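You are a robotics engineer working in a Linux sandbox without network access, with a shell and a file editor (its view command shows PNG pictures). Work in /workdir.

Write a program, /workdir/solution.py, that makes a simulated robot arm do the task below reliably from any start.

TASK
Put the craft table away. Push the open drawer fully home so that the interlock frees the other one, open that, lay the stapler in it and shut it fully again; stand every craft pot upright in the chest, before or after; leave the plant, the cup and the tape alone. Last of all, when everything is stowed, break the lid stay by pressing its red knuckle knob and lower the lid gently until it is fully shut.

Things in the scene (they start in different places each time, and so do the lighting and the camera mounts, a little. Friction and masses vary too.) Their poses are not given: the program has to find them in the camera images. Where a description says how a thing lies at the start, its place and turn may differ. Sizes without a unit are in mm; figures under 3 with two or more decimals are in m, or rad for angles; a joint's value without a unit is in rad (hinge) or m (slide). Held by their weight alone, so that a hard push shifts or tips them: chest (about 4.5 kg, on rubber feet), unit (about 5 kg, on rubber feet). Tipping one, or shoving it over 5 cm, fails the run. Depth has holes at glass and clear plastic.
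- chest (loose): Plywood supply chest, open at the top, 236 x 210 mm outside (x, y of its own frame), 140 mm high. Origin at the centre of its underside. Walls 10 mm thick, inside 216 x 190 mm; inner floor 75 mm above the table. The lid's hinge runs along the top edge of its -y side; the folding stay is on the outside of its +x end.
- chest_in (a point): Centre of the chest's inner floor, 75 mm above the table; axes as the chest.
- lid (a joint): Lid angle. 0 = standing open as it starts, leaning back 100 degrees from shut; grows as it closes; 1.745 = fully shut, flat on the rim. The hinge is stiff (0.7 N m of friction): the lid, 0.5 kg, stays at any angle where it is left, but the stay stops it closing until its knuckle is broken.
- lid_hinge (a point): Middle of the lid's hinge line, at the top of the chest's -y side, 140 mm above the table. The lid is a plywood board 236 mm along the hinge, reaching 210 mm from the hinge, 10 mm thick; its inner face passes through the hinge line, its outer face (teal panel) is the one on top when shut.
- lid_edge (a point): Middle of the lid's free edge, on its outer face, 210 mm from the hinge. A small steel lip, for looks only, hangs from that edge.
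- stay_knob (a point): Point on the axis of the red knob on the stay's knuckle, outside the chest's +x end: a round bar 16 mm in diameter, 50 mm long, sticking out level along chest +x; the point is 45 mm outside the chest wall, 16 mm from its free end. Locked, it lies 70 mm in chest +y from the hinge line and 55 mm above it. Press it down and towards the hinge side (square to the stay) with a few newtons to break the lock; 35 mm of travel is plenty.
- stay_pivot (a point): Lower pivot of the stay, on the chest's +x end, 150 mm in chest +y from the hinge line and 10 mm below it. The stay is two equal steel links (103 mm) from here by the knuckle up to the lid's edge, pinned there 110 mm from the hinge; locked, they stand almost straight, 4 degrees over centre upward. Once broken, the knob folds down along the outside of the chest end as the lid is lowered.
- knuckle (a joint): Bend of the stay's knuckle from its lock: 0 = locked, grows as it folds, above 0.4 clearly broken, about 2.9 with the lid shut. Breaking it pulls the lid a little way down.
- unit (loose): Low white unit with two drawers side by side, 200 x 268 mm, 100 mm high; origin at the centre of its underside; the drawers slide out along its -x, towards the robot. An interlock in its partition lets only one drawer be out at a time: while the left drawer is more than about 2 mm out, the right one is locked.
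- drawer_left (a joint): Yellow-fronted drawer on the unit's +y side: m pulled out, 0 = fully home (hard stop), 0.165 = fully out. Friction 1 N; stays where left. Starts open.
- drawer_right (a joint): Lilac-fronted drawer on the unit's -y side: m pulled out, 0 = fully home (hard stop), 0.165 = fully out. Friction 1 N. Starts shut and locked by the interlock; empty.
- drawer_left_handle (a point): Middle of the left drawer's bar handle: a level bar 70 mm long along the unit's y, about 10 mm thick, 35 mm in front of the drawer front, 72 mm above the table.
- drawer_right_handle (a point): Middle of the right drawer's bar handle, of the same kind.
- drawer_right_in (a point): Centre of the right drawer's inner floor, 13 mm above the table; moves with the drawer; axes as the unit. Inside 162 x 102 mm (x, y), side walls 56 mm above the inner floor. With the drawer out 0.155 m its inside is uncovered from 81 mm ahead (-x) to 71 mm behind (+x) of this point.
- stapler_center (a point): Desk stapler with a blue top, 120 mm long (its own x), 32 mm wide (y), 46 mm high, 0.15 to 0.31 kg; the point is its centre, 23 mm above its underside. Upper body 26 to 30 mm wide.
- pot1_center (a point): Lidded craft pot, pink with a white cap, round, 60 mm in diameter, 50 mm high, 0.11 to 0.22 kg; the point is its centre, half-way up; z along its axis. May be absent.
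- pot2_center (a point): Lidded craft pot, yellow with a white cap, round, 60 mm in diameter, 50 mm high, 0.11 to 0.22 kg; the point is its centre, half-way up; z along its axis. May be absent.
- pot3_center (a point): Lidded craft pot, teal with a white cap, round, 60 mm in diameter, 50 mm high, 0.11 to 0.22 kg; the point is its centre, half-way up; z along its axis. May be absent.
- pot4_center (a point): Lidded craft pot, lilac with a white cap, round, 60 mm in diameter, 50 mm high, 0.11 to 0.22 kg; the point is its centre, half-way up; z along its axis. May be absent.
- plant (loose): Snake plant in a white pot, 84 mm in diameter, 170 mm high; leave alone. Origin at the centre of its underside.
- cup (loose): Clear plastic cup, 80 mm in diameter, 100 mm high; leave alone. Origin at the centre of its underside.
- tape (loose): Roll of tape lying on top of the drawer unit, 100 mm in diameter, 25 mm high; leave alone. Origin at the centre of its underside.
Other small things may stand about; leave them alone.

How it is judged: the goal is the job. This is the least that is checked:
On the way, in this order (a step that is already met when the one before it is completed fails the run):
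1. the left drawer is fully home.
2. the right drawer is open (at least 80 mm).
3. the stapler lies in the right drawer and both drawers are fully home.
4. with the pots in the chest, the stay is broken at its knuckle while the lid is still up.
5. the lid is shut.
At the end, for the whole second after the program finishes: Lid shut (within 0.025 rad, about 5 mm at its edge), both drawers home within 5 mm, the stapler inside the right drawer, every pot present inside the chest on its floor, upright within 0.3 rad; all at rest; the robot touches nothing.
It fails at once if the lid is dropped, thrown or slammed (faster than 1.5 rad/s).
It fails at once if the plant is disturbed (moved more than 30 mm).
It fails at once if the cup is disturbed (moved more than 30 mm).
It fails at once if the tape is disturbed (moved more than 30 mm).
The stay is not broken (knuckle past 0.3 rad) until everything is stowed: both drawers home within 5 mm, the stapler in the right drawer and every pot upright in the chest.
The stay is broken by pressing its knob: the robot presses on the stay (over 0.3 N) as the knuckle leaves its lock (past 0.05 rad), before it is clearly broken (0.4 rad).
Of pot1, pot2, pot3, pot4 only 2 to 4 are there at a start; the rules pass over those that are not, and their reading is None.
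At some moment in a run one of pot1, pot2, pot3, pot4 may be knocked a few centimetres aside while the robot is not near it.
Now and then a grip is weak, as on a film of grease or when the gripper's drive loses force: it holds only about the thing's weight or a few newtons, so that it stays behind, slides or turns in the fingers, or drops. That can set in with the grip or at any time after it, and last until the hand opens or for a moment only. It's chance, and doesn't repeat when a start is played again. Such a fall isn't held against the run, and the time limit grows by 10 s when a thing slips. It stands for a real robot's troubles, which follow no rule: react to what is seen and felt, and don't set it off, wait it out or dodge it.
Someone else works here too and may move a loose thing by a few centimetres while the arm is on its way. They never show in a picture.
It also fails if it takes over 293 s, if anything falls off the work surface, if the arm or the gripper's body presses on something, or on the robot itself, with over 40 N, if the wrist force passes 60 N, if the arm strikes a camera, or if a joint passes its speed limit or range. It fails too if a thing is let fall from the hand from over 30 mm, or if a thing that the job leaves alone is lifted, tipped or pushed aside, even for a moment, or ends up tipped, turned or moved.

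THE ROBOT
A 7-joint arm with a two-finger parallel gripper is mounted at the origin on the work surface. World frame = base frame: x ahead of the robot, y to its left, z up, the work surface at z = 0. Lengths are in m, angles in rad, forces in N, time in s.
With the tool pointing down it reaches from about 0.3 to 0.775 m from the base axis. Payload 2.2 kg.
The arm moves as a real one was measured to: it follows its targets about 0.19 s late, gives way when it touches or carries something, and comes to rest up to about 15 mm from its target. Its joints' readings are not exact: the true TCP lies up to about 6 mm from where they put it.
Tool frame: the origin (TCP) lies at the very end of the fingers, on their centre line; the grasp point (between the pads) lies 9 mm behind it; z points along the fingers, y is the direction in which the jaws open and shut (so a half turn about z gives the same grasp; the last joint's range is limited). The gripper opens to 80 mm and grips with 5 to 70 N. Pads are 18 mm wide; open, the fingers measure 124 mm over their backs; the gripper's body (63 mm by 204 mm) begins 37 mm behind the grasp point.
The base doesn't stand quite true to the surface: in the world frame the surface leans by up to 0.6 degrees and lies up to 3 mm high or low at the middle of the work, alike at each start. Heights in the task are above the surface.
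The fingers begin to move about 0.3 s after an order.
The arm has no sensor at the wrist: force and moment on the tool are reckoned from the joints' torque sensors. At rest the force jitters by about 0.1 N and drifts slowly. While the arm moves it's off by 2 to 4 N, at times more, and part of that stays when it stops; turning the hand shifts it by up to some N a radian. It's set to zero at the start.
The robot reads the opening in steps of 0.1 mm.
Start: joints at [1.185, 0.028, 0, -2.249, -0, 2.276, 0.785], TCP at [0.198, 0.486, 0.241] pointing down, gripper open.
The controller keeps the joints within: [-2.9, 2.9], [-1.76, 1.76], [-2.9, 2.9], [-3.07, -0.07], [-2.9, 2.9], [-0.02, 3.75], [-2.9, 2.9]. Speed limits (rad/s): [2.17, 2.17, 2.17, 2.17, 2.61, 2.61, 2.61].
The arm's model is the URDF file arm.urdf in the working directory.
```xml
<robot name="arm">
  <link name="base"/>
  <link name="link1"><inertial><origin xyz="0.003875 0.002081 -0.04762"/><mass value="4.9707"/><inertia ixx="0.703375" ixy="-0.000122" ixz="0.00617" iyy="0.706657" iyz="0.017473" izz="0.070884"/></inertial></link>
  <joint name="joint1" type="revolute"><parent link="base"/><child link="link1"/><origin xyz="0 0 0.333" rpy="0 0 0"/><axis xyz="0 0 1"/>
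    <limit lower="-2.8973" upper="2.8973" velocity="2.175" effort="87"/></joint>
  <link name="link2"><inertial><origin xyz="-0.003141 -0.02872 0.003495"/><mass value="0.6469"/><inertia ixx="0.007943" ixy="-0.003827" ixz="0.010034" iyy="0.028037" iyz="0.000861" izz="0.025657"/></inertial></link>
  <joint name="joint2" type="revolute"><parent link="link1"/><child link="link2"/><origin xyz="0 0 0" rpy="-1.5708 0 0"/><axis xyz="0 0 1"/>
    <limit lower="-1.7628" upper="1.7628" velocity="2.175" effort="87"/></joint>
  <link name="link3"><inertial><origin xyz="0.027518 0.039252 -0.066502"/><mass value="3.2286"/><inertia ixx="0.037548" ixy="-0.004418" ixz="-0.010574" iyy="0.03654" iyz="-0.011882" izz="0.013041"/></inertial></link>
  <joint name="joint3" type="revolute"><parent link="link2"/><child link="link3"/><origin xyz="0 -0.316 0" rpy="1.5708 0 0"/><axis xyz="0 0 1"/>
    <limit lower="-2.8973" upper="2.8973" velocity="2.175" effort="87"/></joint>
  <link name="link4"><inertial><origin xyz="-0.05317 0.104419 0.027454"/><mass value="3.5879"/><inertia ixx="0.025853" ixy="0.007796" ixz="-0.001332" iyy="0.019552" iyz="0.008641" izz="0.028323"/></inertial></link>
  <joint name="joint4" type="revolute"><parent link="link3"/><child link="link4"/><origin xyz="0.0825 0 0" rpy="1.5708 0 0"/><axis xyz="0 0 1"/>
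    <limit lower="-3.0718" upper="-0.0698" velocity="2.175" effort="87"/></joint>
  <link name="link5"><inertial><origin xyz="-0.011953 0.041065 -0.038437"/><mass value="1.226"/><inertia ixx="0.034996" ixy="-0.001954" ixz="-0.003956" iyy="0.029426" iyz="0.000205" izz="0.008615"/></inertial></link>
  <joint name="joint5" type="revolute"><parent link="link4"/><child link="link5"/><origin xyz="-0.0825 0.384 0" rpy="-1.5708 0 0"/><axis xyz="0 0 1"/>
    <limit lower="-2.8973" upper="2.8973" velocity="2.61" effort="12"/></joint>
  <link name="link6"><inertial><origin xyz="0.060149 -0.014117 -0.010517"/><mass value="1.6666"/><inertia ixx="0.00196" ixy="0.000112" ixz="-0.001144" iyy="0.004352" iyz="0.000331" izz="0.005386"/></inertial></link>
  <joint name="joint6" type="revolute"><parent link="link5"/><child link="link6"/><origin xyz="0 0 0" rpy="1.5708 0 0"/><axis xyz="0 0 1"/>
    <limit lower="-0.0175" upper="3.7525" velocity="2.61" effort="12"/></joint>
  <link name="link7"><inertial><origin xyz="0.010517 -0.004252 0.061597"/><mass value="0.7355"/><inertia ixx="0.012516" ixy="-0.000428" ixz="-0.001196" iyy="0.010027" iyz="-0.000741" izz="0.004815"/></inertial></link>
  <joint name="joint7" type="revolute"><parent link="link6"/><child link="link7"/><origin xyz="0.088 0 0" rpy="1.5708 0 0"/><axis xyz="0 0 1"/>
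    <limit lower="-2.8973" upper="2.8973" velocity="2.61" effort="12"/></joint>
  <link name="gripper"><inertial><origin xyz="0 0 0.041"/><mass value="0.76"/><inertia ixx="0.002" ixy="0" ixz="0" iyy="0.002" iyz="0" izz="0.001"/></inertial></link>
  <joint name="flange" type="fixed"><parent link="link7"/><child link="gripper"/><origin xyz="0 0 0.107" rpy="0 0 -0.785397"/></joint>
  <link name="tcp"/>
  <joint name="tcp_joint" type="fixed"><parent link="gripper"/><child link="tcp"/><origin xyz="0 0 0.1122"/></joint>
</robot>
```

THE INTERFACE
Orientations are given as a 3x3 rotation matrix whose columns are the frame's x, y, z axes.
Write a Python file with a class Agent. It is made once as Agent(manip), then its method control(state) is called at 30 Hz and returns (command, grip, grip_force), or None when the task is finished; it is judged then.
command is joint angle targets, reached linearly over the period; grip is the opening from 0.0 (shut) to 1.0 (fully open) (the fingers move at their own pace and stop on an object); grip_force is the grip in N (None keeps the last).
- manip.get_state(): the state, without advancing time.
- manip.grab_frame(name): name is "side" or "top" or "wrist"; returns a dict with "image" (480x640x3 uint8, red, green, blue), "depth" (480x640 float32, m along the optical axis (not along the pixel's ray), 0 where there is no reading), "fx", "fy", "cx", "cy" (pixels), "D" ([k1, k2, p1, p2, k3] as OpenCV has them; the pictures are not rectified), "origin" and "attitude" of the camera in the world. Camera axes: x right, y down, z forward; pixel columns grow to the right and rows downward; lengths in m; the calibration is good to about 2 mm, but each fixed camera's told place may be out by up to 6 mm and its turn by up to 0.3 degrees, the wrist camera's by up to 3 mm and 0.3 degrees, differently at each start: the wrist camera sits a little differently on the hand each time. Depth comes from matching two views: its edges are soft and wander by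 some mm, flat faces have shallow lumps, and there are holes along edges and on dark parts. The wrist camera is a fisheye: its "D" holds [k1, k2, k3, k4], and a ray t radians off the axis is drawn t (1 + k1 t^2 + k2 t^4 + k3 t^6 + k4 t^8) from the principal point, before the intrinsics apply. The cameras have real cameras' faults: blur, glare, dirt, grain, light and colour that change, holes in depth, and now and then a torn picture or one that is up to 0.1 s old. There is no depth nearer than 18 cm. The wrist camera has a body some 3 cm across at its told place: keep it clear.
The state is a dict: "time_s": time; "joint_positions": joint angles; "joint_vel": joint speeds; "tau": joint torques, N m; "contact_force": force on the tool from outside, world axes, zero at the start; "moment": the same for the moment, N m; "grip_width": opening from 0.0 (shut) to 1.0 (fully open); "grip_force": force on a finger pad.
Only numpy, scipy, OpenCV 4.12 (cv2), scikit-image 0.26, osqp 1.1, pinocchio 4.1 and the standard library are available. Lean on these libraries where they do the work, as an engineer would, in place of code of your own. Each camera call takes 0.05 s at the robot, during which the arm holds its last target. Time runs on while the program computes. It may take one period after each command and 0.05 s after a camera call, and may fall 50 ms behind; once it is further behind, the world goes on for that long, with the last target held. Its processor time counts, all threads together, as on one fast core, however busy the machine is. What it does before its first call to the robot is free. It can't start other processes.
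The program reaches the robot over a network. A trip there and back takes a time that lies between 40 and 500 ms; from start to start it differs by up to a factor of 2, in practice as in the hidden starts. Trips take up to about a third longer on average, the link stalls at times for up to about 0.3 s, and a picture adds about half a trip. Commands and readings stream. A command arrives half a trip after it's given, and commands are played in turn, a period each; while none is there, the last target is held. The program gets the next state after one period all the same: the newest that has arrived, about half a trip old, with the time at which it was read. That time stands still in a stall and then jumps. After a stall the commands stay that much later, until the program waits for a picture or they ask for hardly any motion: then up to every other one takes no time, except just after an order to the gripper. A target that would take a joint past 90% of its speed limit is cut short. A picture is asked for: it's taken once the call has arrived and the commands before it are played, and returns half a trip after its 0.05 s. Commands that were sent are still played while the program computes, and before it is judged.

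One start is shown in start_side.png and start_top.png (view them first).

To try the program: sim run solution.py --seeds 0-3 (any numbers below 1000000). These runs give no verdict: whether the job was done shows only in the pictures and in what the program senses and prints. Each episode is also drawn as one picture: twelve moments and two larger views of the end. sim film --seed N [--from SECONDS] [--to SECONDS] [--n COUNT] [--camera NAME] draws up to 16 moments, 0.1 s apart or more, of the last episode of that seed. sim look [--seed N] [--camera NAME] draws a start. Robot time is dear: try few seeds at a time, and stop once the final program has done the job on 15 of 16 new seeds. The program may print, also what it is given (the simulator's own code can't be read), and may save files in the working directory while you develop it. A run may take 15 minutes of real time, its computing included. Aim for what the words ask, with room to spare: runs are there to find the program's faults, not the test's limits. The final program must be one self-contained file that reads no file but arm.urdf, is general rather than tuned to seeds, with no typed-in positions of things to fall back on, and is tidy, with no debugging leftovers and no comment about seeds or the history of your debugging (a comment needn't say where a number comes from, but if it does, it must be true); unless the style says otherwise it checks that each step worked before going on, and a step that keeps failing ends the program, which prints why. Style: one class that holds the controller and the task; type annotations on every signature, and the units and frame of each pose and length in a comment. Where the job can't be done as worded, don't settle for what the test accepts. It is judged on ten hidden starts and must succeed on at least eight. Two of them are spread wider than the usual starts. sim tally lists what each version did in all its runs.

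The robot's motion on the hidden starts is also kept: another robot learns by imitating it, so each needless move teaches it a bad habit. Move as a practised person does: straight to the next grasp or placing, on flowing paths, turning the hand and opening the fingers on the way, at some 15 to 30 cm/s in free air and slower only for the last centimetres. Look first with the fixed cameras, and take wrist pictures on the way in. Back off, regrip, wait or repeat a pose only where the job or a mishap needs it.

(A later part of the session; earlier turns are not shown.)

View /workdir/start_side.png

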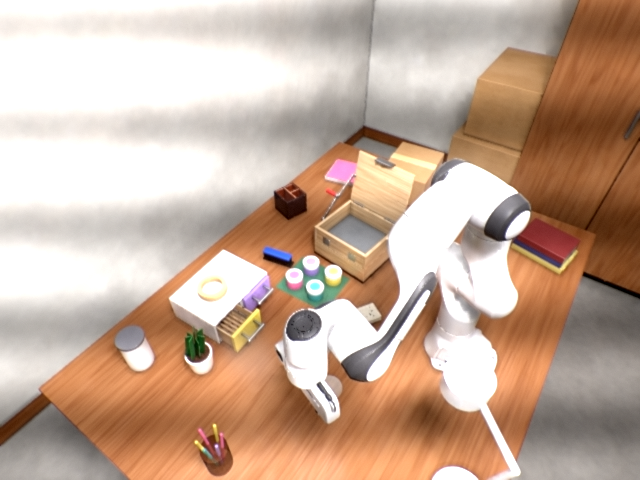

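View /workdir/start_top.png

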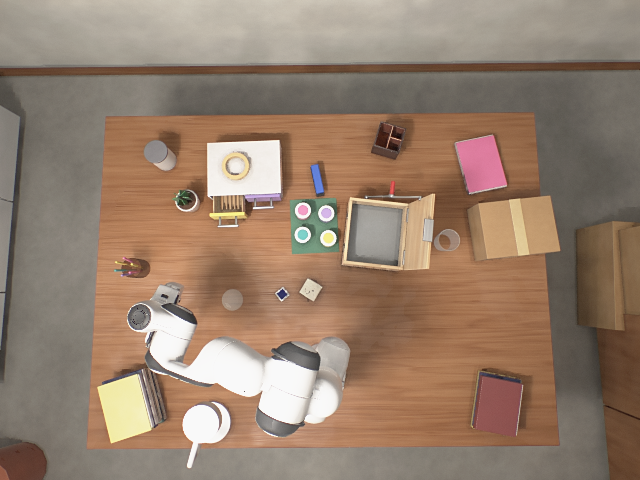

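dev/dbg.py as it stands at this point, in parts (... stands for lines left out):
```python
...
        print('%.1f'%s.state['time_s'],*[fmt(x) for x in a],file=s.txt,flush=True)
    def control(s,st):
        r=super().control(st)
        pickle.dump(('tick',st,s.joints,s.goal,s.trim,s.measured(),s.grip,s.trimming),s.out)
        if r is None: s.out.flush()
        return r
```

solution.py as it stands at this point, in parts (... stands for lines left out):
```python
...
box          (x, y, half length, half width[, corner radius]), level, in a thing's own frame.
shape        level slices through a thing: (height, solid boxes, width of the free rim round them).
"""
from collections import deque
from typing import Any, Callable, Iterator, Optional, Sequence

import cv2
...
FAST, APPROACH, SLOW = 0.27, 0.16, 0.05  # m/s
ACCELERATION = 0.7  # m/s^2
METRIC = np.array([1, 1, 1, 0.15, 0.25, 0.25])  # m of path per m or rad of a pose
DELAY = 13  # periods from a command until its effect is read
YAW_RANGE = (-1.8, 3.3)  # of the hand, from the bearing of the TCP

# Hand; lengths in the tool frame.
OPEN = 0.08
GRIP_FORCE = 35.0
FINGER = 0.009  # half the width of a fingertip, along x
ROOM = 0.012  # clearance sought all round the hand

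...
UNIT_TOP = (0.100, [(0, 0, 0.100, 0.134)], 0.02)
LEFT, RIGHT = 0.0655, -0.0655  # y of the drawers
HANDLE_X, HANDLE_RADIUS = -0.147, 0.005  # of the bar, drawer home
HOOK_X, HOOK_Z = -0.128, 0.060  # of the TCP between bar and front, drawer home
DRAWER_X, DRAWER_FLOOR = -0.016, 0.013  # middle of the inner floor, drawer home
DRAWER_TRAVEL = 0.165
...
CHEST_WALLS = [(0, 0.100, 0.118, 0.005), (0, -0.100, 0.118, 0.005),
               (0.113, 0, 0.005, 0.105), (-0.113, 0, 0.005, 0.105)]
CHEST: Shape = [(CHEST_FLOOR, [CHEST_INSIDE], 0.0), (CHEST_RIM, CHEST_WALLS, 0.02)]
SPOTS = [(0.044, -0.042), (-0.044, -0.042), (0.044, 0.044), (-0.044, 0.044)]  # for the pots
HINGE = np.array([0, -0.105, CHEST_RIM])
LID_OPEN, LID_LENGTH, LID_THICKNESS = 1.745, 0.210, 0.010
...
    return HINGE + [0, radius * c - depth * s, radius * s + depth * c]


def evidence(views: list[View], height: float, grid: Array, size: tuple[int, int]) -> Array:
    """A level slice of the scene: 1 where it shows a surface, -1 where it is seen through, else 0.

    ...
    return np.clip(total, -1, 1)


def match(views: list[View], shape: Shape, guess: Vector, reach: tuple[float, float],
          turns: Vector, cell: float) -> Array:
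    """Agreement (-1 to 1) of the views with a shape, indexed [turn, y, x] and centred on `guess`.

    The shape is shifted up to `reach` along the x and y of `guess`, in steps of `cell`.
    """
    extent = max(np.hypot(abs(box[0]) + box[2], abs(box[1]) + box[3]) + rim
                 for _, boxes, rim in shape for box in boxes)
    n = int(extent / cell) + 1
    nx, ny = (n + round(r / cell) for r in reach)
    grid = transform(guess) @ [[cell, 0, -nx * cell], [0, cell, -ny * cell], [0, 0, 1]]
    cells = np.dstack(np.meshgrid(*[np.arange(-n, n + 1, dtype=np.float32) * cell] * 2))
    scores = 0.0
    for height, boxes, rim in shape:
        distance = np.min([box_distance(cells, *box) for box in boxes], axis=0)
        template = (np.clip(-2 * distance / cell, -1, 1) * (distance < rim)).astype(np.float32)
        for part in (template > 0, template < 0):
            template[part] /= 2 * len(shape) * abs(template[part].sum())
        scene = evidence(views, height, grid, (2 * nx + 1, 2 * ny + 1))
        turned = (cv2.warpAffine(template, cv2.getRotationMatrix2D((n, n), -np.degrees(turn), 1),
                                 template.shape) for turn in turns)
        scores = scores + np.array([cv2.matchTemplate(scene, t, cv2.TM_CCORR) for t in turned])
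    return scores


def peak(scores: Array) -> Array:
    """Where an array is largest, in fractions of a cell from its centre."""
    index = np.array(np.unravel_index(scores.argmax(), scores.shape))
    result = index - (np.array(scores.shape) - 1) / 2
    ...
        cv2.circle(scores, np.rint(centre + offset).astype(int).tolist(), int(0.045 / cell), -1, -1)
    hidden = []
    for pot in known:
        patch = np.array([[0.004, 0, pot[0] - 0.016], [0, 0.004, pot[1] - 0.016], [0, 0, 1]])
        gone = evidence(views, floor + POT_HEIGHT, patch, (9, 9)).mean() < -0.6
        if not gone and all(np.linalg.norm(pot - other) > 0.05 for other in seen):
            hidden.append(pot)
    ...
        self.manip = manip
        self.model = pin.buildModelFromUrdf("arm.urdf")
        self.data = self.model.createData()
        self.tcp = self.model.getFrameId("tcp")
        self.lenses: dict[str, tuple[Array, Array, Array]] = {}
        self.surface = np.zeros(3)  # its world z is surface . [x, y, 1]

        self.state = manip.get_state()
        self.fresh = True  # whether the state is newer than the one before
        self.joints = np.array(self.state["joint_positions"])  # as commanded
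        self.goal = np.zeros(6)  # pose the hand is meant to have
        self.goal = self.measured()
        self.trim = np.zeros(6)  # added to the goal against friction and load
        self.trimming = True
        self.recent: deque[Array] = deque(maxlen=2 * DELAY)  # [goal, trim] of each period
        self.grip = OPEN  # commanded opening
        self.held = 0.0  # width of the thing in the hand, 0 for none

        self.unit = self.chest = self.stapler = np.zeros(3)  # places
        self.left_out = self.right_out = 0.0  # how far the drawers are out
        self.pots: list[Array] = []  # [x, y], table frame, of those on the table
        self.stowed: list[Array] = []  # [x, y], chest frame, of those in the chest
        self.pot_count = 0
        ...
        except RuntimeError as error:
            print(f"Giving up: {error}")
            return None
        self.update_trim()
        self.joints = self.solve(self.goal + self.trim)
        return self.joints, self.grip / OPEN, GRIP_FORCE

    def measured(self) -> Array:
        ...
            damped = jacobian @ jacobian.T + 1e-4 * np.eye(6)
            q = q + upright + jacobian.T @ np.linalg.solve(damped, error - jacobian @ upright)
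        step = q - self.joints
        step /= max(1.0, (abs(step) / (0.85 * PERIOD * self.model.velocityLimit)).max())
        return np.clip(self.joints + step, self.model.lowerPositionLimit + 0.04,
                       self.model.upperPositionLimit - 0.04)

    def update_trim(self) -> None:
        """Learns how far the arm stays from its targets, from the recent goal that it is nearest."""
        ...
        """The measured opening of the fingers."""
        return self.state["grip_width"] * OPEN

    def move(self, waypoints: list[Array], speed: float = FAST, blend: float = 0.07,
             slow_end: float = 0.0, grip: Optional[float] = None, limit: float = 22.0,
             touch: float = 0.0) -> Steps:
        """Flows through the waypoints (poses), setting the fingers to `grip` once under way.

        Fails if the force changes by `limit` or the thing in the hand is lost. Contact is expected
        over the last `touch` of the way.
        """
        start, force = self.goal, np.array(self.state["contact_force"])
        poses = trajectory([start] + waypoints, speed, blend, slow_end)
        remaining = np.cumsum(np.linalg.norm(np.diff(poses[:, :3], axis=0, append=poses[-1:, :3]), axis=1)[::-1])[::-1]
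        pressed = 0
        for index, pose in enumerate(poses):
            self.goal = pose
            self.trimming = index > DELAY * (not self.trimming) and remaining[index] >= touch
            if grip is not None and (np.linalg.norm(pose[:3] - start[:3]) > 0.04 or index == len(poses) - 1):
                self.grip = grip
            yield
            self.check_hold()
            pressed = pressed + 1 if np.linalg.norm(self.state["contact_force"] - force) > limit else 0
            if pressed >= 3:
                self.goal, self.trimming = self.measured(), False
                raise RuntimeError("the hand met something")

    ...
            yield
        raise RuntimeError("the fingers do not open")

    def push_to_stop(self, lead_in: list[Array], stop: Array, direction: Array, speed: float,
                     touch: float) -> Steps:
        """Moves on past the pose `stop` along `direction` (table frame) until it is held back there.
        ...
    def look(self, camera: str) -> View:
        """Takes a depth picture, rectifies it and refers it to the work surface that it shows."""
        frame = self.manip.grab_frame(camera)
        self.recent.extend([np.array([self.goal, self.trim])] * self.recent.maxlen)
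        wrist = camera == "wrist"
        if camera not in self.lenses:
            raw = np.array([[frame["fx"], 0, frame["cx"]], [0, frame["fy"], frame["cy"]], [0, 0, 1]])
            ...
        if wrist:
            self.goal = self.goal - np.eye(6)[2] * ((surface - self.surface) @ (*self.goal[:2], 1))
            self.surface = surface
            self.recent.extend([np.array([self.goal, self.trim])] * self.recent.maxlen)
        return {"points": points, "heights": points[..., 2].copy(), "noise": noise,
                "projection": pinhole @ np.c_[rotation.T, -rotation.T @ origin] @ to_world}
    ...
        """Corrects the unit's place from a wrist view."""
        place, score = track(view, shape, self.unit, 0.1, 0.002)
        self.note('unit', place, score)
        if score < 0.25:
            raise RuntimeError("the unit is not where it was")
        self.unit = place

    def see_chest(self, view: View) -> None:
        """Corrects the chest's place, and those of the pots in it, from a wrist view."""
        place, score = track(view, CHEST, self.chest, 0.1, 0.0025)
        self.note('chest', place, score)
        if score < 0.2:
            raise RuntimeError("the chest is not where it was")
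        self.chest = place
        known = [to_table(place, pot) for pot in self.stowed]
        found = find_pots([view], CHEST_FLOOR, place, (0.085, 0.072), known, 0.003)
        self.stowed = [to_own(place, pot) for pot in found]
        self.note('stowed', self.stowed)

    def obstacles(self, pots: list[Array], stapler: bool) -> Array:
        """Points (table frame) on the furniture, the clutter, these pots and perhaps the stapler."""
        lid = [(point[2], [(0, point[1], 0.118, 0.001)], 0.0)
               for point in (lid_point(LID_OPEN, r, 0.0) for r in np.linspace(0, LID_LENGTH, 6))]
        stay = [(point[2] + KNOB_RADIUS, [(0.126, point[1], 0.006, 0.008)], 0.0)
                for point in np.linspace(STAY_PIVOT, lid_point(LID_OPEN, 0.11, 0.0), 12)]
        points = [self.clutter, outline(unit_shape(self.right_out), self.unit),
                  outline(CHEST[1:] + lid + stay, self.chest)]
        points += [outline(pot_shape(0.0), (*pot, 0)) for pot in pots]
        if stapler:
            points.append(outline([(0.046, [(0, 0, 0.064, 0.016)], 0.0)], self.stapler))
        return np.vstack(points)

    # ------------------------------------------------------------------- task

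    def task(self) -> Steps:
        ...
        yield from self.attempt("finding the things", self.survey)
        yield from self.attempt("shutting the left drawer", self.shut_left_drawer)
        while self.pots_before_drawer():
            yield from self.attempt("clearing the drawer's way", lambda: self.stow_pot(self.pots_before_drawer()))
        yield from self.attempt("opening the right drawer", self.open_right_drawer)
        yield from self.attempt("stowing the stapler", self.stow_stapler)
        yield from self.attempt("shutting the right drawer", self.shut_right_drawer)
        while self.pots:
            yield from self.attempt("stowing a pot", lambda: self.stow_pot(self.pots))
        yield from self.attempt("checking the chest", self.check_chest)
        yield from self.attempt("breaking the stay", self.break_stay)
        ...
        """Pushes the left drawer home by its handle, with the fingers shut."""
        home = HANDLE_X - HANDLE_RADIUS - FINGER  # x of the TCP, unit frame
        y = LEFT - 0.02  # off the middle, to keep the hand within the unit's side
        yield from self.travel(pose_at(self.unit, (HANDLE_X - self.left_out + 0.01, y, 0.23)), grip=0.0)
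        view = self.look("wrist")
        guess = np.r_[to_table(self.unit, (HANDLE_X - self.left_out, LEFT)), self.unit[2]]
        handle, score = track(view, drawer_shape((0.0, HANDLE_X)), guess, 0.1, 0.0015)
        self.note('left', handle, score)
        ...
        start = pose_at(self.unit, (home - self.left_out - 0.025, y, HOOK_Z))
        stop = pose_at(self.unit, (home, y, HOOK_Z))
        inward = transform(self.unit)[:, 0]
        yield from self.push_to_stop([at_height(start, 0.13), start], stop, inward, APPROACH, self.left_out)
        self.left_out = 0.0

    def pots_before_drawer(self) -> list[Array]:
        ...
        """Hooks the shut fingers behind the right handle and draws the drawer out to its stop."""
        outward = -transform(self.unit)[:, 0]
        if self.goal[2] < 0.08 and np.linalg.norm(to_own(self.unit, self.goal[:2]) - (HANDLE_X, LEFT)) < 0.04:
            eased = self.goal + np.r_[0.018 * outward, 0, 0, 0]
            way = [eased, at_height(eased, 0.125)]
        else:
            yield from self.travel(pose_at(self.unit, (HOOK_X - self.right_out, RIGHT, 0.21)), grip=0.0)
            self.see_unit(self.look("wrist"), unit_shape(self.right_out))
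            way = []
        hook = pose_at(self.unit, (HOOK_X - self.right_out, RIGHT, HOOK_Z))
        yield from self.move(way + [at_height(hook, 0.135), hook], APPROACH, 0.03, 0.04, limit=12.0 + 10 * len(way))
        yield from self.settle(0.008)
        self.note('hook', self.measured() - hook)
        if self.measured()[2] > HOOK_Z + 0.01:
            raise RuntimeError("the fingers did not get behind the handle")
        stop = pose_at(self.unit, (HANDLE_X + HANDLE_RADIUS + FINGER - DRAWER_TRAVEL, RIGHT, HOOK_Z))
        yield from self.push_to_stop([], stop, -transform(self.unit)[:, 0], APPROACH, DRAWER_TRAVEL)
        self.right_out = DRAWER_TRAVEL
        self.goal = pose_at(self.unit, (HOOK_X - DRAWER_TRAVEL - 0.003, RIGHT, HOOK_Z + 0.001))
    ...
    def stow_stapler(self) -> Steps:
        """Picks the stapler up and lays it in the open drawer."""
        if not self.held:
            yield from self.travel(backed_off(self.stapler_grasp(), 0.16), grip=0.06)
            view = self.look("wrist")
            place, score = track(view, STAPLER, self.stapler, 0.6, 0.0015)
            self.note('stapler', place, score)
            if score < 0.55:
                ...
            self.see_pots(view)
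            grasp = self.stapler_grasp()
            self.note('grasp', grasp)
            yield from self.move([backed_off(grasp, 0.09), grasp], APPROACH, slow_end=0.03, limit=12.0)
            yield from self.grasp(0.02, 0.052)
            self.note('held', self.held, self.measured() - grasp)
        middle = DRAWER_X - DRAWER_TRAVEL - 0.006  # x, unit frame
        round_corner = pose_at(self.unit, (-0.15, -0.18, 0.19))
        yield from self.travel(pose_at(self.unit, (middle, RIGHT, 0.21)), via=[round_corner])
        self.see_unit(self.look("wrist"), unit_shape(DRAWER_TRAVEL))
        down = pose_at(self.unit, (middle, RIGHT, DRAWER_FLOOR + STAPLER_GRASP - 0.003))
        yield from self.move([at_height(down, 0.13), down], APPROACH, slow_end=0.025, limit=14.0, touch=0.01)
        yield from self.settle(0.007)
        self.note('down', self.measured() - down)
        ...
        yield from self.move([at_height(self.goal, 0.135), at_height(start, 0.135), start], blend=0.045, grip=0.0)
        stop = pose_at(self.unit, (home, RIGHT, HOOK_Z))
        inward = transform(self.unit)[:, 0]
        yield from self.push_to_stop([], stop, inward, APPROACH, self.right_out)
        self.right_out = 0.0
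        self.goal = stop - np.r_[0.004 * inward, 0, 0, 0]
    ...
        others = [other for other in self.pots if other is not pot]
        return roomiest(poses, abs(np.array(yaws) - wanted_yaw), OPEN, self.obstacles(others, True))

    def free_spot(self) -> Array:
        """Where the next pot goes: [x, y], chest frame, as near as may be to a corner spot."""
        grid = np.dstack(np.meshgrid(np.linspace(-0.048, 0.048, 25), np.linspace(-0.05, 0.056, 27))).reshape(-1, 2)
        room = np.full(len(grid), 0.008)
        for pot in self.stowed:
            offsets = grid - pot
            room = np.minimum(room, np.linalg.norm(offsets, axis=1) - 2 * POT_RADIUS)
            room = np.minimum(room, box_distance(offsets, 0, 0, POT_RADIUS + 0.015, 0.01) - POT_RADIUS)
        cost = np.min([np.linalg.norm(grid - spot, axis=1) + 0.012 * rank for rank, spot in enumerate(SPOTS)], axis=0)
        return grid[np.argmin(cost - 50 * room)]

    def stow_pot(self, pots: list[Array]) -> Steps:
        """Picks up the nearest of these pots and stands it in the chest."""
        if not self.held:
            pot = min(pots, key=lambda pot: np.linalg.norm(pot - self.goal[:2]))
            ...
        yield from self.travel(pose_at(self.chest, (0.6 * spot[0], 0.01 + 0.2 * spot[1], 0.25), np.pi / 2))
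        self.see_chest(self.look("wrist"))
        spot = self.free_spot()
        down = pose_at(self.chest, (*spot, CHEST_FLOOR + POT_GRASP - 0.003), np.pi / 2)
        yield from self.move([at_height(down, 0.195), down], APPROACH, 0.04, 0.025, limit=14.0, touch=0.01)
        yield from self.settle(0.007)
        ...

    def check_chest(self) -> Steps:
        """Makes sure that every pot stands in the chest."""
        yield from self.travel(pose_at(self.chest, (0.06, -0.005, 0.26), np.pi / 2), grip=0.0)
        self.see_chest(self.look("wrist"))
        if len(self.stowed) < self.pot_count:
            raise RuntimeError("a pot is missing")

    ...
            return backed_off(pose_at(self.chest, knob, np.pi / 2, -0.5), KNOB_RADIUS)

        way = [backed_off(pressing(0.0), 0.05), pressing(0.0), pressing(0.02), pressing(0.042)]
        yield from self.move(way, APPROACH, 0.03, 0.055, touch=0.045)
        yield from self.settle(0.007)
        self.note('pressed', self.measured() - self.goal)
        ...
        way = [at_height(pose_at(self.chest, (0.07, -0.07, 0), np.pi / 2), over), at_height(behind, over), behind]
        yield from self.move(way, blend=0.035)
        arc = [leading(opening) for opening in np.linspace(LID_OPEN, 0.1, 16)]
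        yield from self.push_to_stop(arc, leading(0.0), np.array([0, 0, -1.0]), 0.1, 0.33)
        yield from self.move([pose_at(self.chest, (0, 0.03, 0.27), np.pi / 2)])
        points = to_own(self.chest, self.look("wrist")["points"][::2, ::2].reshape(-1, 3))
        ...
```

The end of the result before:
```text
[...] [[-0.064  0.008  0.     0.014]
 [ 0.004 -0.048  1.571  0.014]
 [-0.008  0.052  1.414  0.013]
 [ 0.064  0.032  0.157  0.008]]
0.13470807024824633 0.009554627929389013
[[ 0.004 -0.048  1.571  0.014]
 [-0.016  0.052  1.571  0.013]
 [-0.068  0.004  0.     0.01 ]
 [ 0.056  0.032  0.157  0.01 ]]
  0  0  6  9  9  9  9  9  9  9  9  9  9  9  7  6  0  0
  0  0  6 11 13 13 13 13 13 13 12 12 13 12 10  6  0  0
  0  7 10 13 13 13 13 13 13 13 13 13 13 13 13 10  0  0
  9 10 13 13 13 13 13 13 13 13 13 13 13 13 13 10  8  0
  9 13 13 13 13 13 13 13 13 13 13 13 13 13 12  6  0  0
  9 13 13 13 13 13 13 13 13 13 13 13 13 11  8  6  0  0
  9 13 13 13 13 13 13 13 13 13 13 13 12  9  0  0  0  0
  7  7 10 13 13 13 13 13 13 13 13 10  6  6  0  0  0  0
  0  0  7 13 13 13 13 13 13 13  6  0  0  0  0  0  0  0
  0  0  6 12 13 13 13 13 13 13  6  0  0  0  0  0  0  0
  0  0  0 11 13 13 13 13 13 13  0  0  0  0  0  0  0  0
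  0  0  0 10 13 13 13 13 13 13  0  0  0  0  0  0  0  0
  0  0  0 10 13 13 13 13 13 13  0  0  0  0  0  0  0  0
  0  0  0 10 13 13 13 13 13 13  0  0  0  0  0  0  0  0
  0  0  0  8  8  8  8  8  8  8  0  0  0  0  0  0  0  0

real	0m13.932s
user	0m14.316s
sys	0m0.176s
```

```bash
cd /workdir; cat > dev/layout2.py <<'E'
import sys; sys.path.insert(0,'/workdir')
from solution import *
np.set_printoptions(precision=3,suppress=True,linewidth=200)
C=np.load('data/cand.npy'); cs,sn=np.cos(C[:,2]),np.sin(C[:,2])
def room(p):
    d=p[:2]-C[:,:2]; L=np.c_[d[:,0]*cs+d[:,1]*sn,-d[:,0]*sn+d[:,1]*cs]
    return np.minimum(np.hypot(*d.T)-.06,box_distance(L,0,0,.01,.045)-.03)
def run(SP,look):
  SP=np.array(SP)
  pref=np.min([np.hypot(*(C[:,:2]-s[:2]).T)+.02*abs(C[:,2]-s[2])+.012*k for k,s in enumerate(SP)],0)
  def choose(r): return np.argmin(pref-50*np.minimum(r,.008))
  def plan(st,n):
    r=np.minimum.reduce([C[:,3]]+[room(p) for p in st])
    if not look or n==1: i=choose(r); return i,r[i]
    best=None
    for s in [None]+list(SP):
        i=choose(r) if s is None else np.argmin(np.hypot(*(C[:,:2]-s[:2]*1.3).T)-50*np.minimum(r,.006))
        rr=r; j=i; w=r[i]
        for _ in range(n-1):
            rr=np.minimum(rr,room(C[j])); j=choose(rr); w=min(w,rr[j])
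        w=min(w,.006)
        if best is None or w>best[0]+1e-4: best=(w,i)
    return best[1],r[best[1]]
  rng=np.random.default_rng(0)
  for N in (3,4):
    W=[]
    for t in range(300):
        k=rng.integers(1,N); st=[]; w=1
        for n in range(N):
            if n==k:
                j=rng.integers(k); a=rng.uniform(0,6.28); d=np.array([np.cos(a),np.sin(a)])*.001
                for _ in range(rng.integers(20,55)):
                    q=np.clip(st[j]+d,[-.078,-.065],[.078,.065])
                    if all(np.hypot(*(q-o))>.06 for m,o in enumerate(st) if m!=j): st[j]=q
            i,r=plan(st,N-n); w=min(w,r); st.append(C[i,:2].copy())
        W.append(w)
    W=np.array(W); print(look,N,[(W<x).mean().round(2) for x in (-.005,0,.003,.0059)])
A=[(0,-.048,1.57),(-.012,.052,1.57),(-.064,.004,0),(.06,.032,.157)]
for o in ([0,1,2,3],[0,2,3,1],[0,3,2,1],[3,2,0,1]):
  print(o)
  for look in (0,1): run([A[i] for i in o],look)
E
time python3 dev/layout2.py
```

```text
[0, 1, 2, 3]
0 3 [np.float64(0.0), np.float64(0.0), np.float64(0.0), np.float64(0.0)]
0 4 [np.float64(0.01), np.float64(0.09), np.float64(0.15), np.float64(0.21)]
1 3 [np.float64(0.0), np.float64(0.0), np.float64(0.0), np.float64(0.0)]
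1 4 [np.float64(0.01), np.float64(0.05), np.float64(0.13), np.float64(0.19)]
[0, 2, 3, 1]
0 3 [np.float64(0.0), np.float64(0.0), np.float64(0.0), np.float64(0.0)]
0 4 [np.float64(0.01), np.float64(0.1), np.float64(0.13), np.float64(0.19)]
1 3 [np.float64(0.0), np.float64(0.0), np.float64(0.0), np.float64(0.0)]
1 4 [np.float64(0.01), np.float64(0.08), np.float64(0.11), np.float64(0.14)]
[0, 3, 2, 1]
0 3 [np.float64(0.0), np.float64(0.0), np.float64(0.0), np.float64(0.0)]
0 4 [np.float64(0.01), np.float64(0.09), np.float64(0.14), np.float64(0.22)]
1 3 [np.float64(0.0), np.float64(0.0), np.float64(0.0), np.float64(0.0)]
1 4 [np.float64(0.01), np.float64(0.05), np.float64(0.09), np.float64(0.13)]
[3, 2, 0, 1]
0 3 [np.float64(0.0), np.float64(0.0), np.float64(0.0), np.float64(0.01)]
0 4 [np.float64(0.02), np.float64(0.14), np.float64(0.22), np.float64(0.32)]
1 3 [np.float64(0.0), np.float64(0.0), np.float64(0.0), np.float64(0.01)]
1 4 [np.float64(0.01), np.float64(0.06), np.float64(0.12), np.float64(0.2)]

real	0m45.625s
user	0m45.938s
sys	0m0.201s
```

```bash
cd /workdir; cat > dev/ed1.py <<'E'
import re
s=open('solution.py').read()
def rep(a,b,n=1):
    global s
    assert s.count(a)>=1,a
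    assert n==0 or s.count(a)==n,(s.count(a),a)
    s=s.replace(a,b)
def func(name,new,indent='    '):
    global s
    m=re.search(r'^%sdef %s\(.*?(?=^%s(def |# -----|class )|^class |\Z)'%(indent,name,indent),s,re.S|re.M)
    assert m,name
    s=s[:m.start()]+new+s[m.end():]
E
cat > dev/e2.py <<'E'
exec(open('dev/ed1.py').read())
rep("from collections import deque\n","")
rep("DELAY = 13  # periods from a command until its effect is read\n","")
rep("# Hand; lengths","""# The arm as springs, at the flange and in each joint, that work against dry friction and a load.
FLANGE_STIFFNESS = np.diag([400.0, 400.0, 400.0, 15.0, 15.0, 15.0])  # N/m, N m/rad
JOINT_STIFFNESS = np.diag([40.0, 30.0, 50.0, 25.0, 35.0, 25.0, 10.0])  # N m/rad
JOINT_FRICTION = np.array([0.75, 0.85, 0.8, 0.68, 0.62, 0.66, 0.28])  # N m
LOAD = 2.0  # N, downwards at the flange
TCP_STIFFNESS = 550.0  # N/m, roughly, of them all together

# Hand; lengths""")
rep("FINGER = 0.009  # half the width of a fingertip, along x","FINGER = 0.010  # half the width of a finger, along x")
rep("HOOK_X, HOOK_Z = -0.128, 0.060","HOOK_X, HOOK_Z = -0.127, 0.062")
rep("SPOTS = [(0.044, -0.042), (-0.044, -0.042), (0.044, 0.044), (-0.044, 0.044)]  # for the pots",
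"""# Spots for the pots, as (x, y, yaw of the hand), from which the hand keeps off the lid and the stay.
SPOTS = np.array([(0, -0.048, 1.57), (-0.012, 0.052, 1.57), (0.060, 0.032, 0.2), (-0.064, 0.004, 0)])""")
func('match','''def match(views: list[View], shape: Shape, guess: Vector, reach: tuple[float, float],
          turns: Vector, cell: float) -> Array:
    """Agreement (-1 to 1) of the views with a shape, indexed [turn, y, x] and centred on `guess`.

    The shape is shifted up to `reach` along the x and y of `guess`, in steps of `cell`.
    """
    shift = np.rint(np.array(reach) / cell).astype(int)
    scores = 0.0
    for height, boxes, rim in shape:
        edges = outline([(height, boxes, rim)], (0, 0, 0))[:, :2]
        swept = np.vstack([to_table((0, 0, turn), edges) for turn in turns])
        first = np.floor((swept.min(axis=0) - rim) / cell).astype(int) - 1
        last = np.ceil((swept.max(axis=0) + rim) / cell).astype(int) + 1
        cells = np.dstack(np.meshgrid(*map(np.arange, first, last + 1))).astype(np.float32) * cell
        distance = np.min([box_distance(cells, *box) for box in boxes], axis=0)
        template = (np.clip(-2 * distance / cell, -1, 1) * (distance < rim)).astype(np.float32)
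        for part in (template > 0, template < 0):
            template[part] /= 2 * len(shape) * abs(template[part].sum())
        corner = np.r_[to_table(guess, (first - shift) * cell), guess[2]]
        scene = evidence(views, height, corner, cell, last + 1 - first + 2 * shift)
        turned = (cv2.warpAffine(template, cv2.getRotationMatrix2D((-first).tolist(), -np.degrees(turn), 1),
                                 template.shape[::-1]) for turn in turns)
        scores = scores + np.array([cv2.matchTemplate(scene, t, cv2.TM_CCORR) for t in turned])
    return scores


''','')
func('evidence','''def evidence(views: list[View], height: float, corner: Vector, cell: float, size: Vector) -> Array:
    """A level slice of the scene: 1 where it shows a surface, -1 where it is seen through, else 0.

    It has `size` (columns, rows) cells along the x and y of the place `corner`.
    """
    grid = np.insert(transform(corner) * [cell, cell, 1], 2, [0, 0, height], axis=0)
    total = 0.0
    for view in views:
        above = view["heights"] - height
        seen = (abs(above) <= view["noise"]).astype(np.float32) - (above < -view["noise"])
        total = total + cv2.warpPerspective(seen, view["projection"] @ grid, tuple(map(int, size)),
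                                            flags=cv2.INTER_LINEAR | cv2.WARP_INVERSE_MAP)
    return np.clip(total, -1, 1)


''','')
rep("""        patch = np.array([[0.004, 0, pot[0] - 0.016], [0, 0.004, pot[1] - 0.016], [0, 0, 1]])
        gone = evidence(views, floor + POT_HEIGHT, patch, (9, 9)).mean() < -0.6""","""        gone = evidence(views, floor + POT_HEIGHT, (*pot - 0.016, 0), 0.004, (9, 9)).mean() < -0.6""")
rep('''def evidence(''','''def chest_edges() -> Array:
    """Points (chest frame) on the rim, the open lid, the locked stay and its knob."""
    board = [lid_point(LID_OPEN, radius, 0.0) for radius in np.linspace(0, LID_LENGTH, 8)]
    links = np.r_[np.linspace(STAY_PIVOT, KNOB, 8), np.linspace(KNOB, lid_point(LID_OPEN, 0.11, 0.0), 6)]
    shape = [(CHEST_RIM - 0.004, CHEST_WALLS, 0.0)]  # the hand's body has to come close to the rim
    shape += [(z, [(0, y, 0.118, 0.001)], 0.0) for _, y, z in board]
    shape += [(z + KNOB_RADIUS, [(0.126, y, 0.006, 0.006)], 0.0) for _, y, z in links]
    shape.append((KNOB[2] + KNOB_RADIUS, [(0.154, KNOB[1], 0.025, KNOB_RADIUS)], 0.0))
    return outline(shape, (0, 0, 0))


def reachable_spots(edges: Array) -> Array:
    """Rows of (x, y, yaw of the hand, room), chest frame, where a pot can be stood in the chest."""
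    spots = []
    for x, y in itertools.product(np.linspace(-0.072, 0.072, 37), np.linspace(-0.06, 0.06, 31)):
        for yaw in np.linspace(-0.39, 2.355, 15):
            pose = np.array([x, y, CHEST_FLOOR + POT_GRASP, yaw, 0, 0])
            to_wall = -box_distance(pose, *CHEST_INSIDE) - POT_RADIUS
            spots.append((x, y, yaw, min(to_wall, clearance(pose, 2 * POT_RADIUS, edges))))
    return np.array([spot for spot in spots if spot[3] > 0.004])


def evidence(''')
rep("from typing","import itertools\nfrom typing")
rep("""        self.surface = np.zeros(3)""","""        self.chest_edges = chest_edges()
        self.spots = reachable_spots(self.chest_edges)
        self.surface = np.zeros(3)""")
rep("""        self.tcp = self.model.getFrameId("tcp")
""","""        self.tcp, self.flange = self.model.getFrameId("tcp"), self.model.getFrameId("gripper")
""")
rep("# as commanded\n","# that the arm is meant to have\n        self.sliding = np.zeros(7)  # which way each joint last moved, -1 to 1\n")
rep("""        self.trim = np.zeros(6)  # added to the goal against friction and load
        self.trimming = True
        self.recent: deque[Array] = deque(maxlen=2 * DELAY)  # [goal, trim] of each period
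""","")
rep("""        self.update_trim()
        self.joints = self.solve(self.goal + self.trim)
        return self.joints, self.grip / OPEN, GRIP_FORCE""","""        joints = self.solve(self.goal)
        self.sliding = np.clip(self.sliding + (joints - self.joints) / 0.003, -1, 1)
        self.joints = joints
        return joints + self.lead(), self.grip / OPEN, GRIP_FORCE""")
func('update_trim','''    def lead(self) -> Array:
        """How far the targets must lead the joints for the springs to overcome friction and load."""
        jacobian = pin.computeFrameJacobian(self.model, self.data, self.joints, self.flange, pin.LOCAL_WORLD_ALIGNED)
        stiffness = jacobian.T @ FLANGE_STIFFNESS @ jacobian + JOINT_STIFFNESS
        return np.linalg.solve(stiffness, JOINT_FRICTION * self.sliding + LOAD * jacobian[2])

''')
rep("0.85 * PERIOD","0.8 * PERIOD")
func('move','''    def move(self, waypoints: list[Array], speed: float = FAST, blend: float = 0.07,
             slow_end: float = 0.0, grip: Optional[float] = None, limit: float = 20.0) -> Steps:
        """Flows through the waypoints (poses), setting the fingers to `grip` once under way.

        Fails if the force on the hand changes by `limit` or the thing in it is lost.
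        """
        start, force = self.goal, np.array(self.state["contact_force"])
        pressed = 0
        for pose in trajectory([start] + waypoints, speed, blend, slow_end):
            self.goal = pose
            if grip is not None and np.linalg.norm(pose[:3] - start[:3]) > 0.04:
                self.grip = grip
            yield
            self.check_hold()
            pressed = pressed + 1 if np.linalg.norm(self.state["contact_force"] - force) > limit else 0
            if pressed >= 3:
                self.goal = self.measured()
                raise RuntimeError("the hand met something")
        if grip is not None:
            self.grip = grip

''')
func('grasp','''    def grasp(self, pose: Array, narrowest: float, widest: float,
              meanwhile: Optional[Callable[[], None]] = None) -> Steps:
        """Goes in along the fingers to `pose` and grips a thing whose width must lie in that range."""
        yield from self.move([backed_off(pose, 0.08), pose], APPROACH, slow_end=0.02, limit=12.0)
        yield from self.settle(0.012)
        if self.measured()[2] - pose[2] > 0.012:
            raise RuntimeError("a finger landed on something")
        self.grip = 0.0
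        yield
        if meanwhile:
            meanwhile()
        widths = []
        while len(widths) < 60:
            yield
            if self.fresh:
                widths.append(self.width())
            if len(widths) > 2 and self.state["grip_force"] > 1 and widths[-3] - widths[-1] < 5e-4:
                break
        if not narrowest < self.width() < widest:
            yield from self.release(OPEN)
            raise RuntimeError("the grasp missed")
        self.held = self.width()
        self.note('held', self.held, self.state['grip_force'], self.measured() - pose)

''')
func('push_to_stop','''    def push_to_stop(self, lead_in: list[Array], stop: Array, direction: Array, speed: float) -> Steps:
        """Moves on past the pose `stop` along `direction` (table frame) until it is held back there."""
        force = np.array(self.state["contact_force"])
        for beyond in (0.013, 0.022):
            goal = stop + np.r_[beyond * direction, 0, 0, 0]
            yield from self.move(lead_in + [goal], speed, 0.03, 0.022, limit=18.0)
            yield from self.settle()
            behind = (self.goal - self.measured())[:3] @ direction
            resistance = (force - self.state["contact_force"]) @ direction
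            self.note('push', behind, resistance, self.measured() - stop)
            if behind + resistance / TCP_STIFFNESS > 0.014:
                if behind - beyond > 0.008:
                    raise RuntimeError("it stopped short")
                return
            lead_in = []
        raise RuntimeError("no stop was felt")

''')
rep("            self.recent.extend([np.array([self.goal, self.trim])] * self.recent.maxlen)\n","")
rep("        self.recent.extend([np.array([self.goal, self.trim])] * self.recent.maxlen)\n","")
rep("if score < 0.25:","if score < 0.15:")
func('see_chest','''    def see_chest(self, view: View) -> None:
        """Corrects the chest's place, and those of the pots in it, from a wrist view."""
        place, score = track(view, CHEST, self.chest, 0.1, 0.0025)
        self.note('chest', place, score)
        if score < 0.15:
            raise RuntimeError("the chest is not where it was")
        self.chest = place
        self.see_stowed(view, place)

    def see_stowed(self, view: View, chest: Array) -> None:
        """Brings the list of pots in the chest up to date from a view that has it at that place."""
        known = [to_table(chest, pot) for pot in self.stowed]
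        found = find_pots([view], CHEST_FLOOR, chest, (0.085, 0.072), known, 0.003)
        self.stowed = [to_own(chest, pot) for pot in found]
        self.note('stowed', self.stowed)

    def glance_at_chest(self) -> None:
        """Sees from above whether the pots in the chest are still where they were put."""
        if self.stowed:
            view = self.look("top")
            place, score = locate([view], CHEST, self.chest, (0.05, 0.05), 0.05, 0.004)
            self.note('glance', place, score)
            if score > 0.25:
                self.see_stowed(view, place)

''')
func('obstacles','''    def obstacles(self, pots: list[Array], stapler: bool) -> Array:
        """Points (table frame) on the furniture, the clutter, these pots and perhaps the stapler."""
        points = [self.clutter, outline(unit_shape(self.right_out), self.unit), to_table(self.chest, self.chest_edges)]
        points += [outline(pot_shape(0.0), (*pot, 0)) for pot in pots]
        if stapler:
            points.append(outline([(0.046, [(0, 0, 0.064, 0.016)], 0.0)], self.stapler))
        return np.vstack(points)

''')
func('travel','''    def look_from(self, pose: Array, grip: Optional[float] = None,
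                  via: Sequence[Array] = ()) -> Generator[None, None, View]:
        """Lifts clear, swings over and takes a wrist picture on the way down through `pose`."""
        line = np.linspace(self.goal[:2], pose[:2], 20)
        near_chest = box_distance(to_own(self.chest, line), 0, 0, 0.118, 0.105).min() < 0.05
        height = (0.18 if near_chest else 0.14) + (0.03 if self.held else 0.0)
        rise = max(0.0, min(height, pose[2]) - self.goal[2])
        yield from self.move([backed_off(self.goal, rise), *via, backed_off(pose, 0.03), pose], grip=grip)
        yield
        yield
        return self.look("wrist")

''')
rep("Callable, Iterator","Callable, Generator, Iterator")
rep("""        yield from self.travel(pose_at(self.unit, (HANDLE_X - self.left_out + 0.01, y, 0.23)), grip=0.0)
        view = self.look("wrist")
""","""        view = yield from self.look_from(pose_at(self.unit, (HANDLE_X - self.left_out + 0.01, y, 0.215)), 0.0)
""")
rep("""inward, APPROACH, self.left_out)
""","""inward, APPROACH)
        self.handle_error = np.clip((self.measured() - stop)[:3] @ inward, -0.005, 0.005)
""")
rep("        self.pots: list","        self.handle_error = 0.0  # felt less seen x of the handles, unit frame\n        self.pots: list")
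rep("""            yield from self.travel(pose_at(self.unit, (HOOK_X - self.right_out, RIGHT, 0.21)), grip=0.0)
            self.see_unit(self.look("wrist"), unit_shape(self.right_out))
""","""            view = yield from self.look_from(pose_at(self.unit, (HOOK_X - self.right_out, RIGHT, 0.205)), 0.0)
            self.see_unit(view, unit_shape(self.right_out))
""")
rep("hook = pose_at(self.unit, (HOOK_X - self.right_out,","hook = pose_at(self.unit, (HOOK_X + self.handle_error - self.right_out,")
rep("APPROACH, 0.03, 0.04, limit","APPROACH, 0.03, 0.03, limit")
rep("0.018 * outward","0.021 * outward")
rep("APPROACH, DRAWER_TRAVEL)","APPROACH)")
rep("""            yield from self.travel(backed_off(self.stapler_grasp(), 0.16), grip=0.06)
            view = self.look("wrist")
""","""            view = yield from self.look_from(backed_off(self.stapler_grasp(), 0.14), 0.06)
""")
rep("""            yield from self.move([backed_off(grasp, 0.09), grasp], APPROACH, slow_end=0.03, limit=12.0)
            yield from self.grasp(0.02, 0.052)
            self.note('held', self.held, self.measured() - grasp)
""","""            yield from self.grasp(grasp, 0.02, 0.052)
""")
rep("""        yield from self.travel(pose_at(self.unit, (middle, RIGHT, 0.21)), via=[round_corner])
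        self.see_unit(self.look("wrist"), unit_shape(DRAWER_TRAVEL))
""","""        view = yield from self.look_from(pose_at(self.unit, (middle, RIGHT, 0.21)), via=[round_corner])
        self.see_unit(view, unit_shape(DRAWER_TRAVEL))
""")
rep(", limit=14.0, touch=0.01)",", limit=14.0)",2)
rep("STAPLER_GRASP - 0.003","STAPLER_GRASP - 0.001");rep("POT_GRASP - 0.003","POT_GRASP - 0.001")
rep("inward, APPROACH, self.right_out)","inward, APPROACH)")
func('free_spot','''    def free_spot(self) -> Array:
        """Where the next pot goes: [x, y, yaw of the hand], chest frame; a usual spot if one is free."""
        xy, yaw, room = self.spots[:, :2], self.spots[:, 2], np.minimum(self.spots[:, 3], 0.008)
        for pot in self.stowed:
            dx, dy = (pot - xy).T
            seen_from_hand = np.c_[dx * np.cos(yaw) + dy * np.sin(yaw), dy * np.cos(yaw) - dx * np.sin(yaw)]
            to_fingers = box_distance(seen_from_hand, 0, 0, FINGER, POT_RADIUS + 0.015) - POT_RADIUS
            room = np.min([room, to_fingers, np.hypot(dx, dy) - 2 * POT_RADIUS], axis=0)
        unusual = [np.linalg.norm(xy - spot[:2], axis=1) + 0.02 * abs(yaw - spot[2]) + 0.012 * rank
                   for rank, spot in enumerate(SPOTS)]
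        return self.spots[np.argmin(np.min(unusual, axis=0) - 50 * room), :3]

''')
func('stow_pot','''    def stow_pot(self, choose: Callable[[], list[Array]]) -> Steps:
        """Picks up the nearest of the pots that `choose` lists and stands it in the chest."""
        if not self.held:
            pot = min(choose(), key=lambda pot: np.linalg.norm(pot - self.goal[:2]))
            wanted_yaw = self.chest[2] + self.free_spot()[2]
            self.see_pots((yield from self.look_from(at_height(self.pot_grasp(pot, wanted_yaw), 0.17), OPEN)))
            pot = min(self.pots, key=lambda pot: np.linalg.norm(pot - self.goal[:2]))
            grasp = self.pot_grasp(pot, self.goal[3])
            self.note('grasp', grasp)
            yield from self.grasp(grasp, 0.05, 0.068, self.glance_at_chest)
            self.pots = [other for other in self.pots if other is not pot]
        try:
            x, y, yaw = self.free_spot()
            self.see_chest((yield from self.look_from(pose_at(self.chest, (0.5 * x + 0.015, 0.01 + 0.2 * y, 0.24), yaw))))
            x, y, yaw = self.free_spot()
            down = pose_at(self.chest, (x, y, CHEST_FLOOR + POT_GRASP - 0.001), yaw)
            yield from self.move([at_height(down, 0.195), down], APPROACH, 0.04, 0.02, limit=14.0)
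            yield from self.settle(0.007)
        finally:
            if not self.held:
                self.pots.append(self.measured()[:2])
        self.note('down', x, y, yaw, self.measured() - down)
        if self.measured()[2] > down[2] + 0.025:
            raise RuntimeError("the pot did not reach the chest's floor")
        yield from self.release(self.held + 0.01)
        self.stowed.append(np.array([x, y]))

''')
rep("self.stow_pot(self.pots_before_drawer()))","self.stow_pot(self.pots_before_drawer))")
rep("self.stow_pot(self.pots))","self.stow_pot(lambda: self.pots))")
rep("""        yield from self.travel(pose_at(self.chest, (0.06, -0.005, 0.26), np.pi / 2), grip=0.0)
        self.see_chest(self.look("wrist"))
""","""        self.see_chest((yield from self.look_from(pose_at(self.chest, (0.06, -0.015, 0.26), np.pi / 2), 0.0)))
""")
rep("0.055, touch=0.045)","0.055)")
rep("0.1, 0.33)","0.1)")
open('solution.py','w').write(s)
E
python3 dev/e2.py; sed -i 's/s.goal,s.trim,s.measured(),s.grip,s.trimming/s.goal,s.lead()[:6]*.1,s.measured(),s.grip/' dev/dbg.py
cat > dev/r.sh <<'E'
#!/bin/bash
cd /workdir; n=$(ls data | grep -c '^run'); sim run ${2:-dev/dbg.py} --seeds $1; m=$(ls data | grep -c '^run')
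[ -z "$Q" ] && for i in $(seq $n $((m-1))); do echo "== note $i"; cat data/note$(printf %03d $i).txt; done
E
chmod +x dev/r.sh; time dev/r.sh 0
```

```text
seed 0: ran (72.56 s, 0.32 s of it while the program computed)
  peaks (forces smoothed over 0.04 s; joint_speed as a share of its limit): {'wrist_N': 16.63, 'joint_speed': 0.78}; upsets: ['pot2 knocked at 50.4 s']
  printed:
    log 1
    27.2 s, stowing the stapler: the hand met something
    The table is put away.
seed 0 drawn, picture: /workdir/pics/film_15_0.png
1 run
== note 1
0.0 STEP finding the things
0.0 unit [0.676  0.3191 0.0471] 0.7568
0.0 chest [ 0.4011 -0.1666 -0.1645] 0.4110
0.0 stapler [ 0.7058  0.099  -0.3086] 0.8415
0.0 survey [0.6757 0.3185 0.0687] [ 0.4023 -0.1651 -0.153 ] [ 0.7083  0.0981 -0.3064] 0.0688 [0.5008 0.1607] [0.5772 0.0631] [0.5023 0.0609]
0.5 STEP shutting the left drawer
2.4 left [0.4651 0.3633 0.0572] 0.7261
2.4 unit [0.6796 0.3117 0.0554] 0.5417
2.4 pots [0.5024 0.1582] [0.5772 0.0631] [0.5023 0.0609]
5.0 push 0.0117 8.0021 [ 0.0014 -0.0026  0.0017 -0.0041 -0.0184 -0.0068]
5.0 STEP clearing the drawer's way
6.8 pots [0.583  0.0575] [0.5072 0.1555] [0.5023 0.0609]
6.8 grasp [0.5072 0.1555 0.029  1.2178 0.     0.    ]
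9.2 held 0.0589 34.9971 [ 0.0006 -0.0005  0.0003 -0.0034  0.0014 -0.0001]
11.7 chest [ 0.4051 -0.1759 -0.2042] 0.3809
11.7 stowed 
13.5 down 0.0000 -0.0480 1.5707 [-0.0026  0.0023  0.0054 -0.001   0.0009  0.0082]
14.0 STEP opening the right drawer
16.9 unit [0.6833 0.309  0.0528] 0.5130
18.8 hook [-0.0012 -0.0017  0.0076 -0.0016 -0.001  -0.0032]
20.7 push 0.0110 7.2162 [-0.002  -0.0004 -0.0024 -0.0022  0.0068  0.0024]
20.7 STEP stowing the stapler
23.7 stapler [ 0.716   0.0856 -0.3021] 0.9541
23.7 pots [0.583  0.0575] [0.5023 0.0609]
23.7 grasp [ 0.716   0.0856  0.023  -0.3021  0.      0.45  ]
27.2 STEP stowing the stapler
28.3 stapler [ 0.7164  0.084  -0.301 ] 0.7622
28.3 pots [0.583  0.0575] [0.5023 0.0609]
28.3 grasp [ 0.7164  0.084   0.023  -0.301   0.      0.45  ]
31.1 held 0.0351 31.1698 [0.0023 0.0023 0.0041 0.0003 0.0066 0.0012]
33.5 unit [0.6834 0.3086 0.053 ] 0.2550
35.8 down [-0.0023 -0.002   0.0062 -0.0067 -0.0071 -0.0023]
36.4 STEP shutting the right drawer
40.1 push 0.0123 6.7625 [ 0.0008 -0.0008  0.0022 -0.0005 -0.0091 -0.0046]
40.1 STEP stowing a pot
41.8 pots [0.5058 0.057 ] [0.585  0.0557]
41.8 grasp [0.5058 0.057  0.029  0.7665 0.     0.    ]
43.6 glance [ 0.4049 -0.1658 -0.1533] 0.4167
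43.6 stowed [-0.0018 -0.0483]
44.3 held 0.0589 34.9987 [ 0.0005 -0.0001  0.0002 -0.0012 -0.0001 -0.0012]
46.5 chest [ 0.4045 -0.1747 -0.2089] 0.3965
46.5 stowed [-0.0018 -0.0483]
48.3 down -0.0120 0.0520 1.5707 [-0.0035  0.0012  0.0052 -0.0026 -0.0008  0.007 ]
48.9 STEP stowing a pot
50.7 pots [0.586  0.0582]
50.7 grasp [0.586  0.0582 0.029  0.4894 0.     0.    ]
52.5 glance [ 0.4059 -0.1678 -0.1935] 0.4151
52.5 stowed [-0.0025 -0.0472] [-0.078  0.049]
53.2 held 0.0590 34.9985 [ 0.0002 -0.0007  0.0005 -0.0017 -0.0003 -0.0017]
55.5 chest [ 0.4029 -0.1723 -0.2202] 0.2437
55.5 stowed [-0.0025 -0.0472] [-0.078  0.049]
57.2 down 0.0600 0.0320 0.1982 [-0.0023  0.0005  0.0063  0.0007 -0.0064 -0.0007]
57.7 STEP checking the chest
59.4 chest [ 0.4059 -0.1732 -0.2086] 0.4510
59.4 stowed [0.0561 0.0286] [-0.0009 -0.0483] [-0.0769  0.0471]
59.4 STEP breaking the stay
62.5 pressed [-0.0008  0.0038  0.0111 -0.0064  0.0005 -0.0056]
63.8 knob 178 0.1755
63.8 STEP lowering the lid
69.9 push 0.0130 12.3353 [ 0.0003  0.0005 -0.     -0.0013  0.003  -0.0035]
70.8 lid 3365 0.1504

real	4m47.044s
user	0m0.068s
sys	0m0.043s
```

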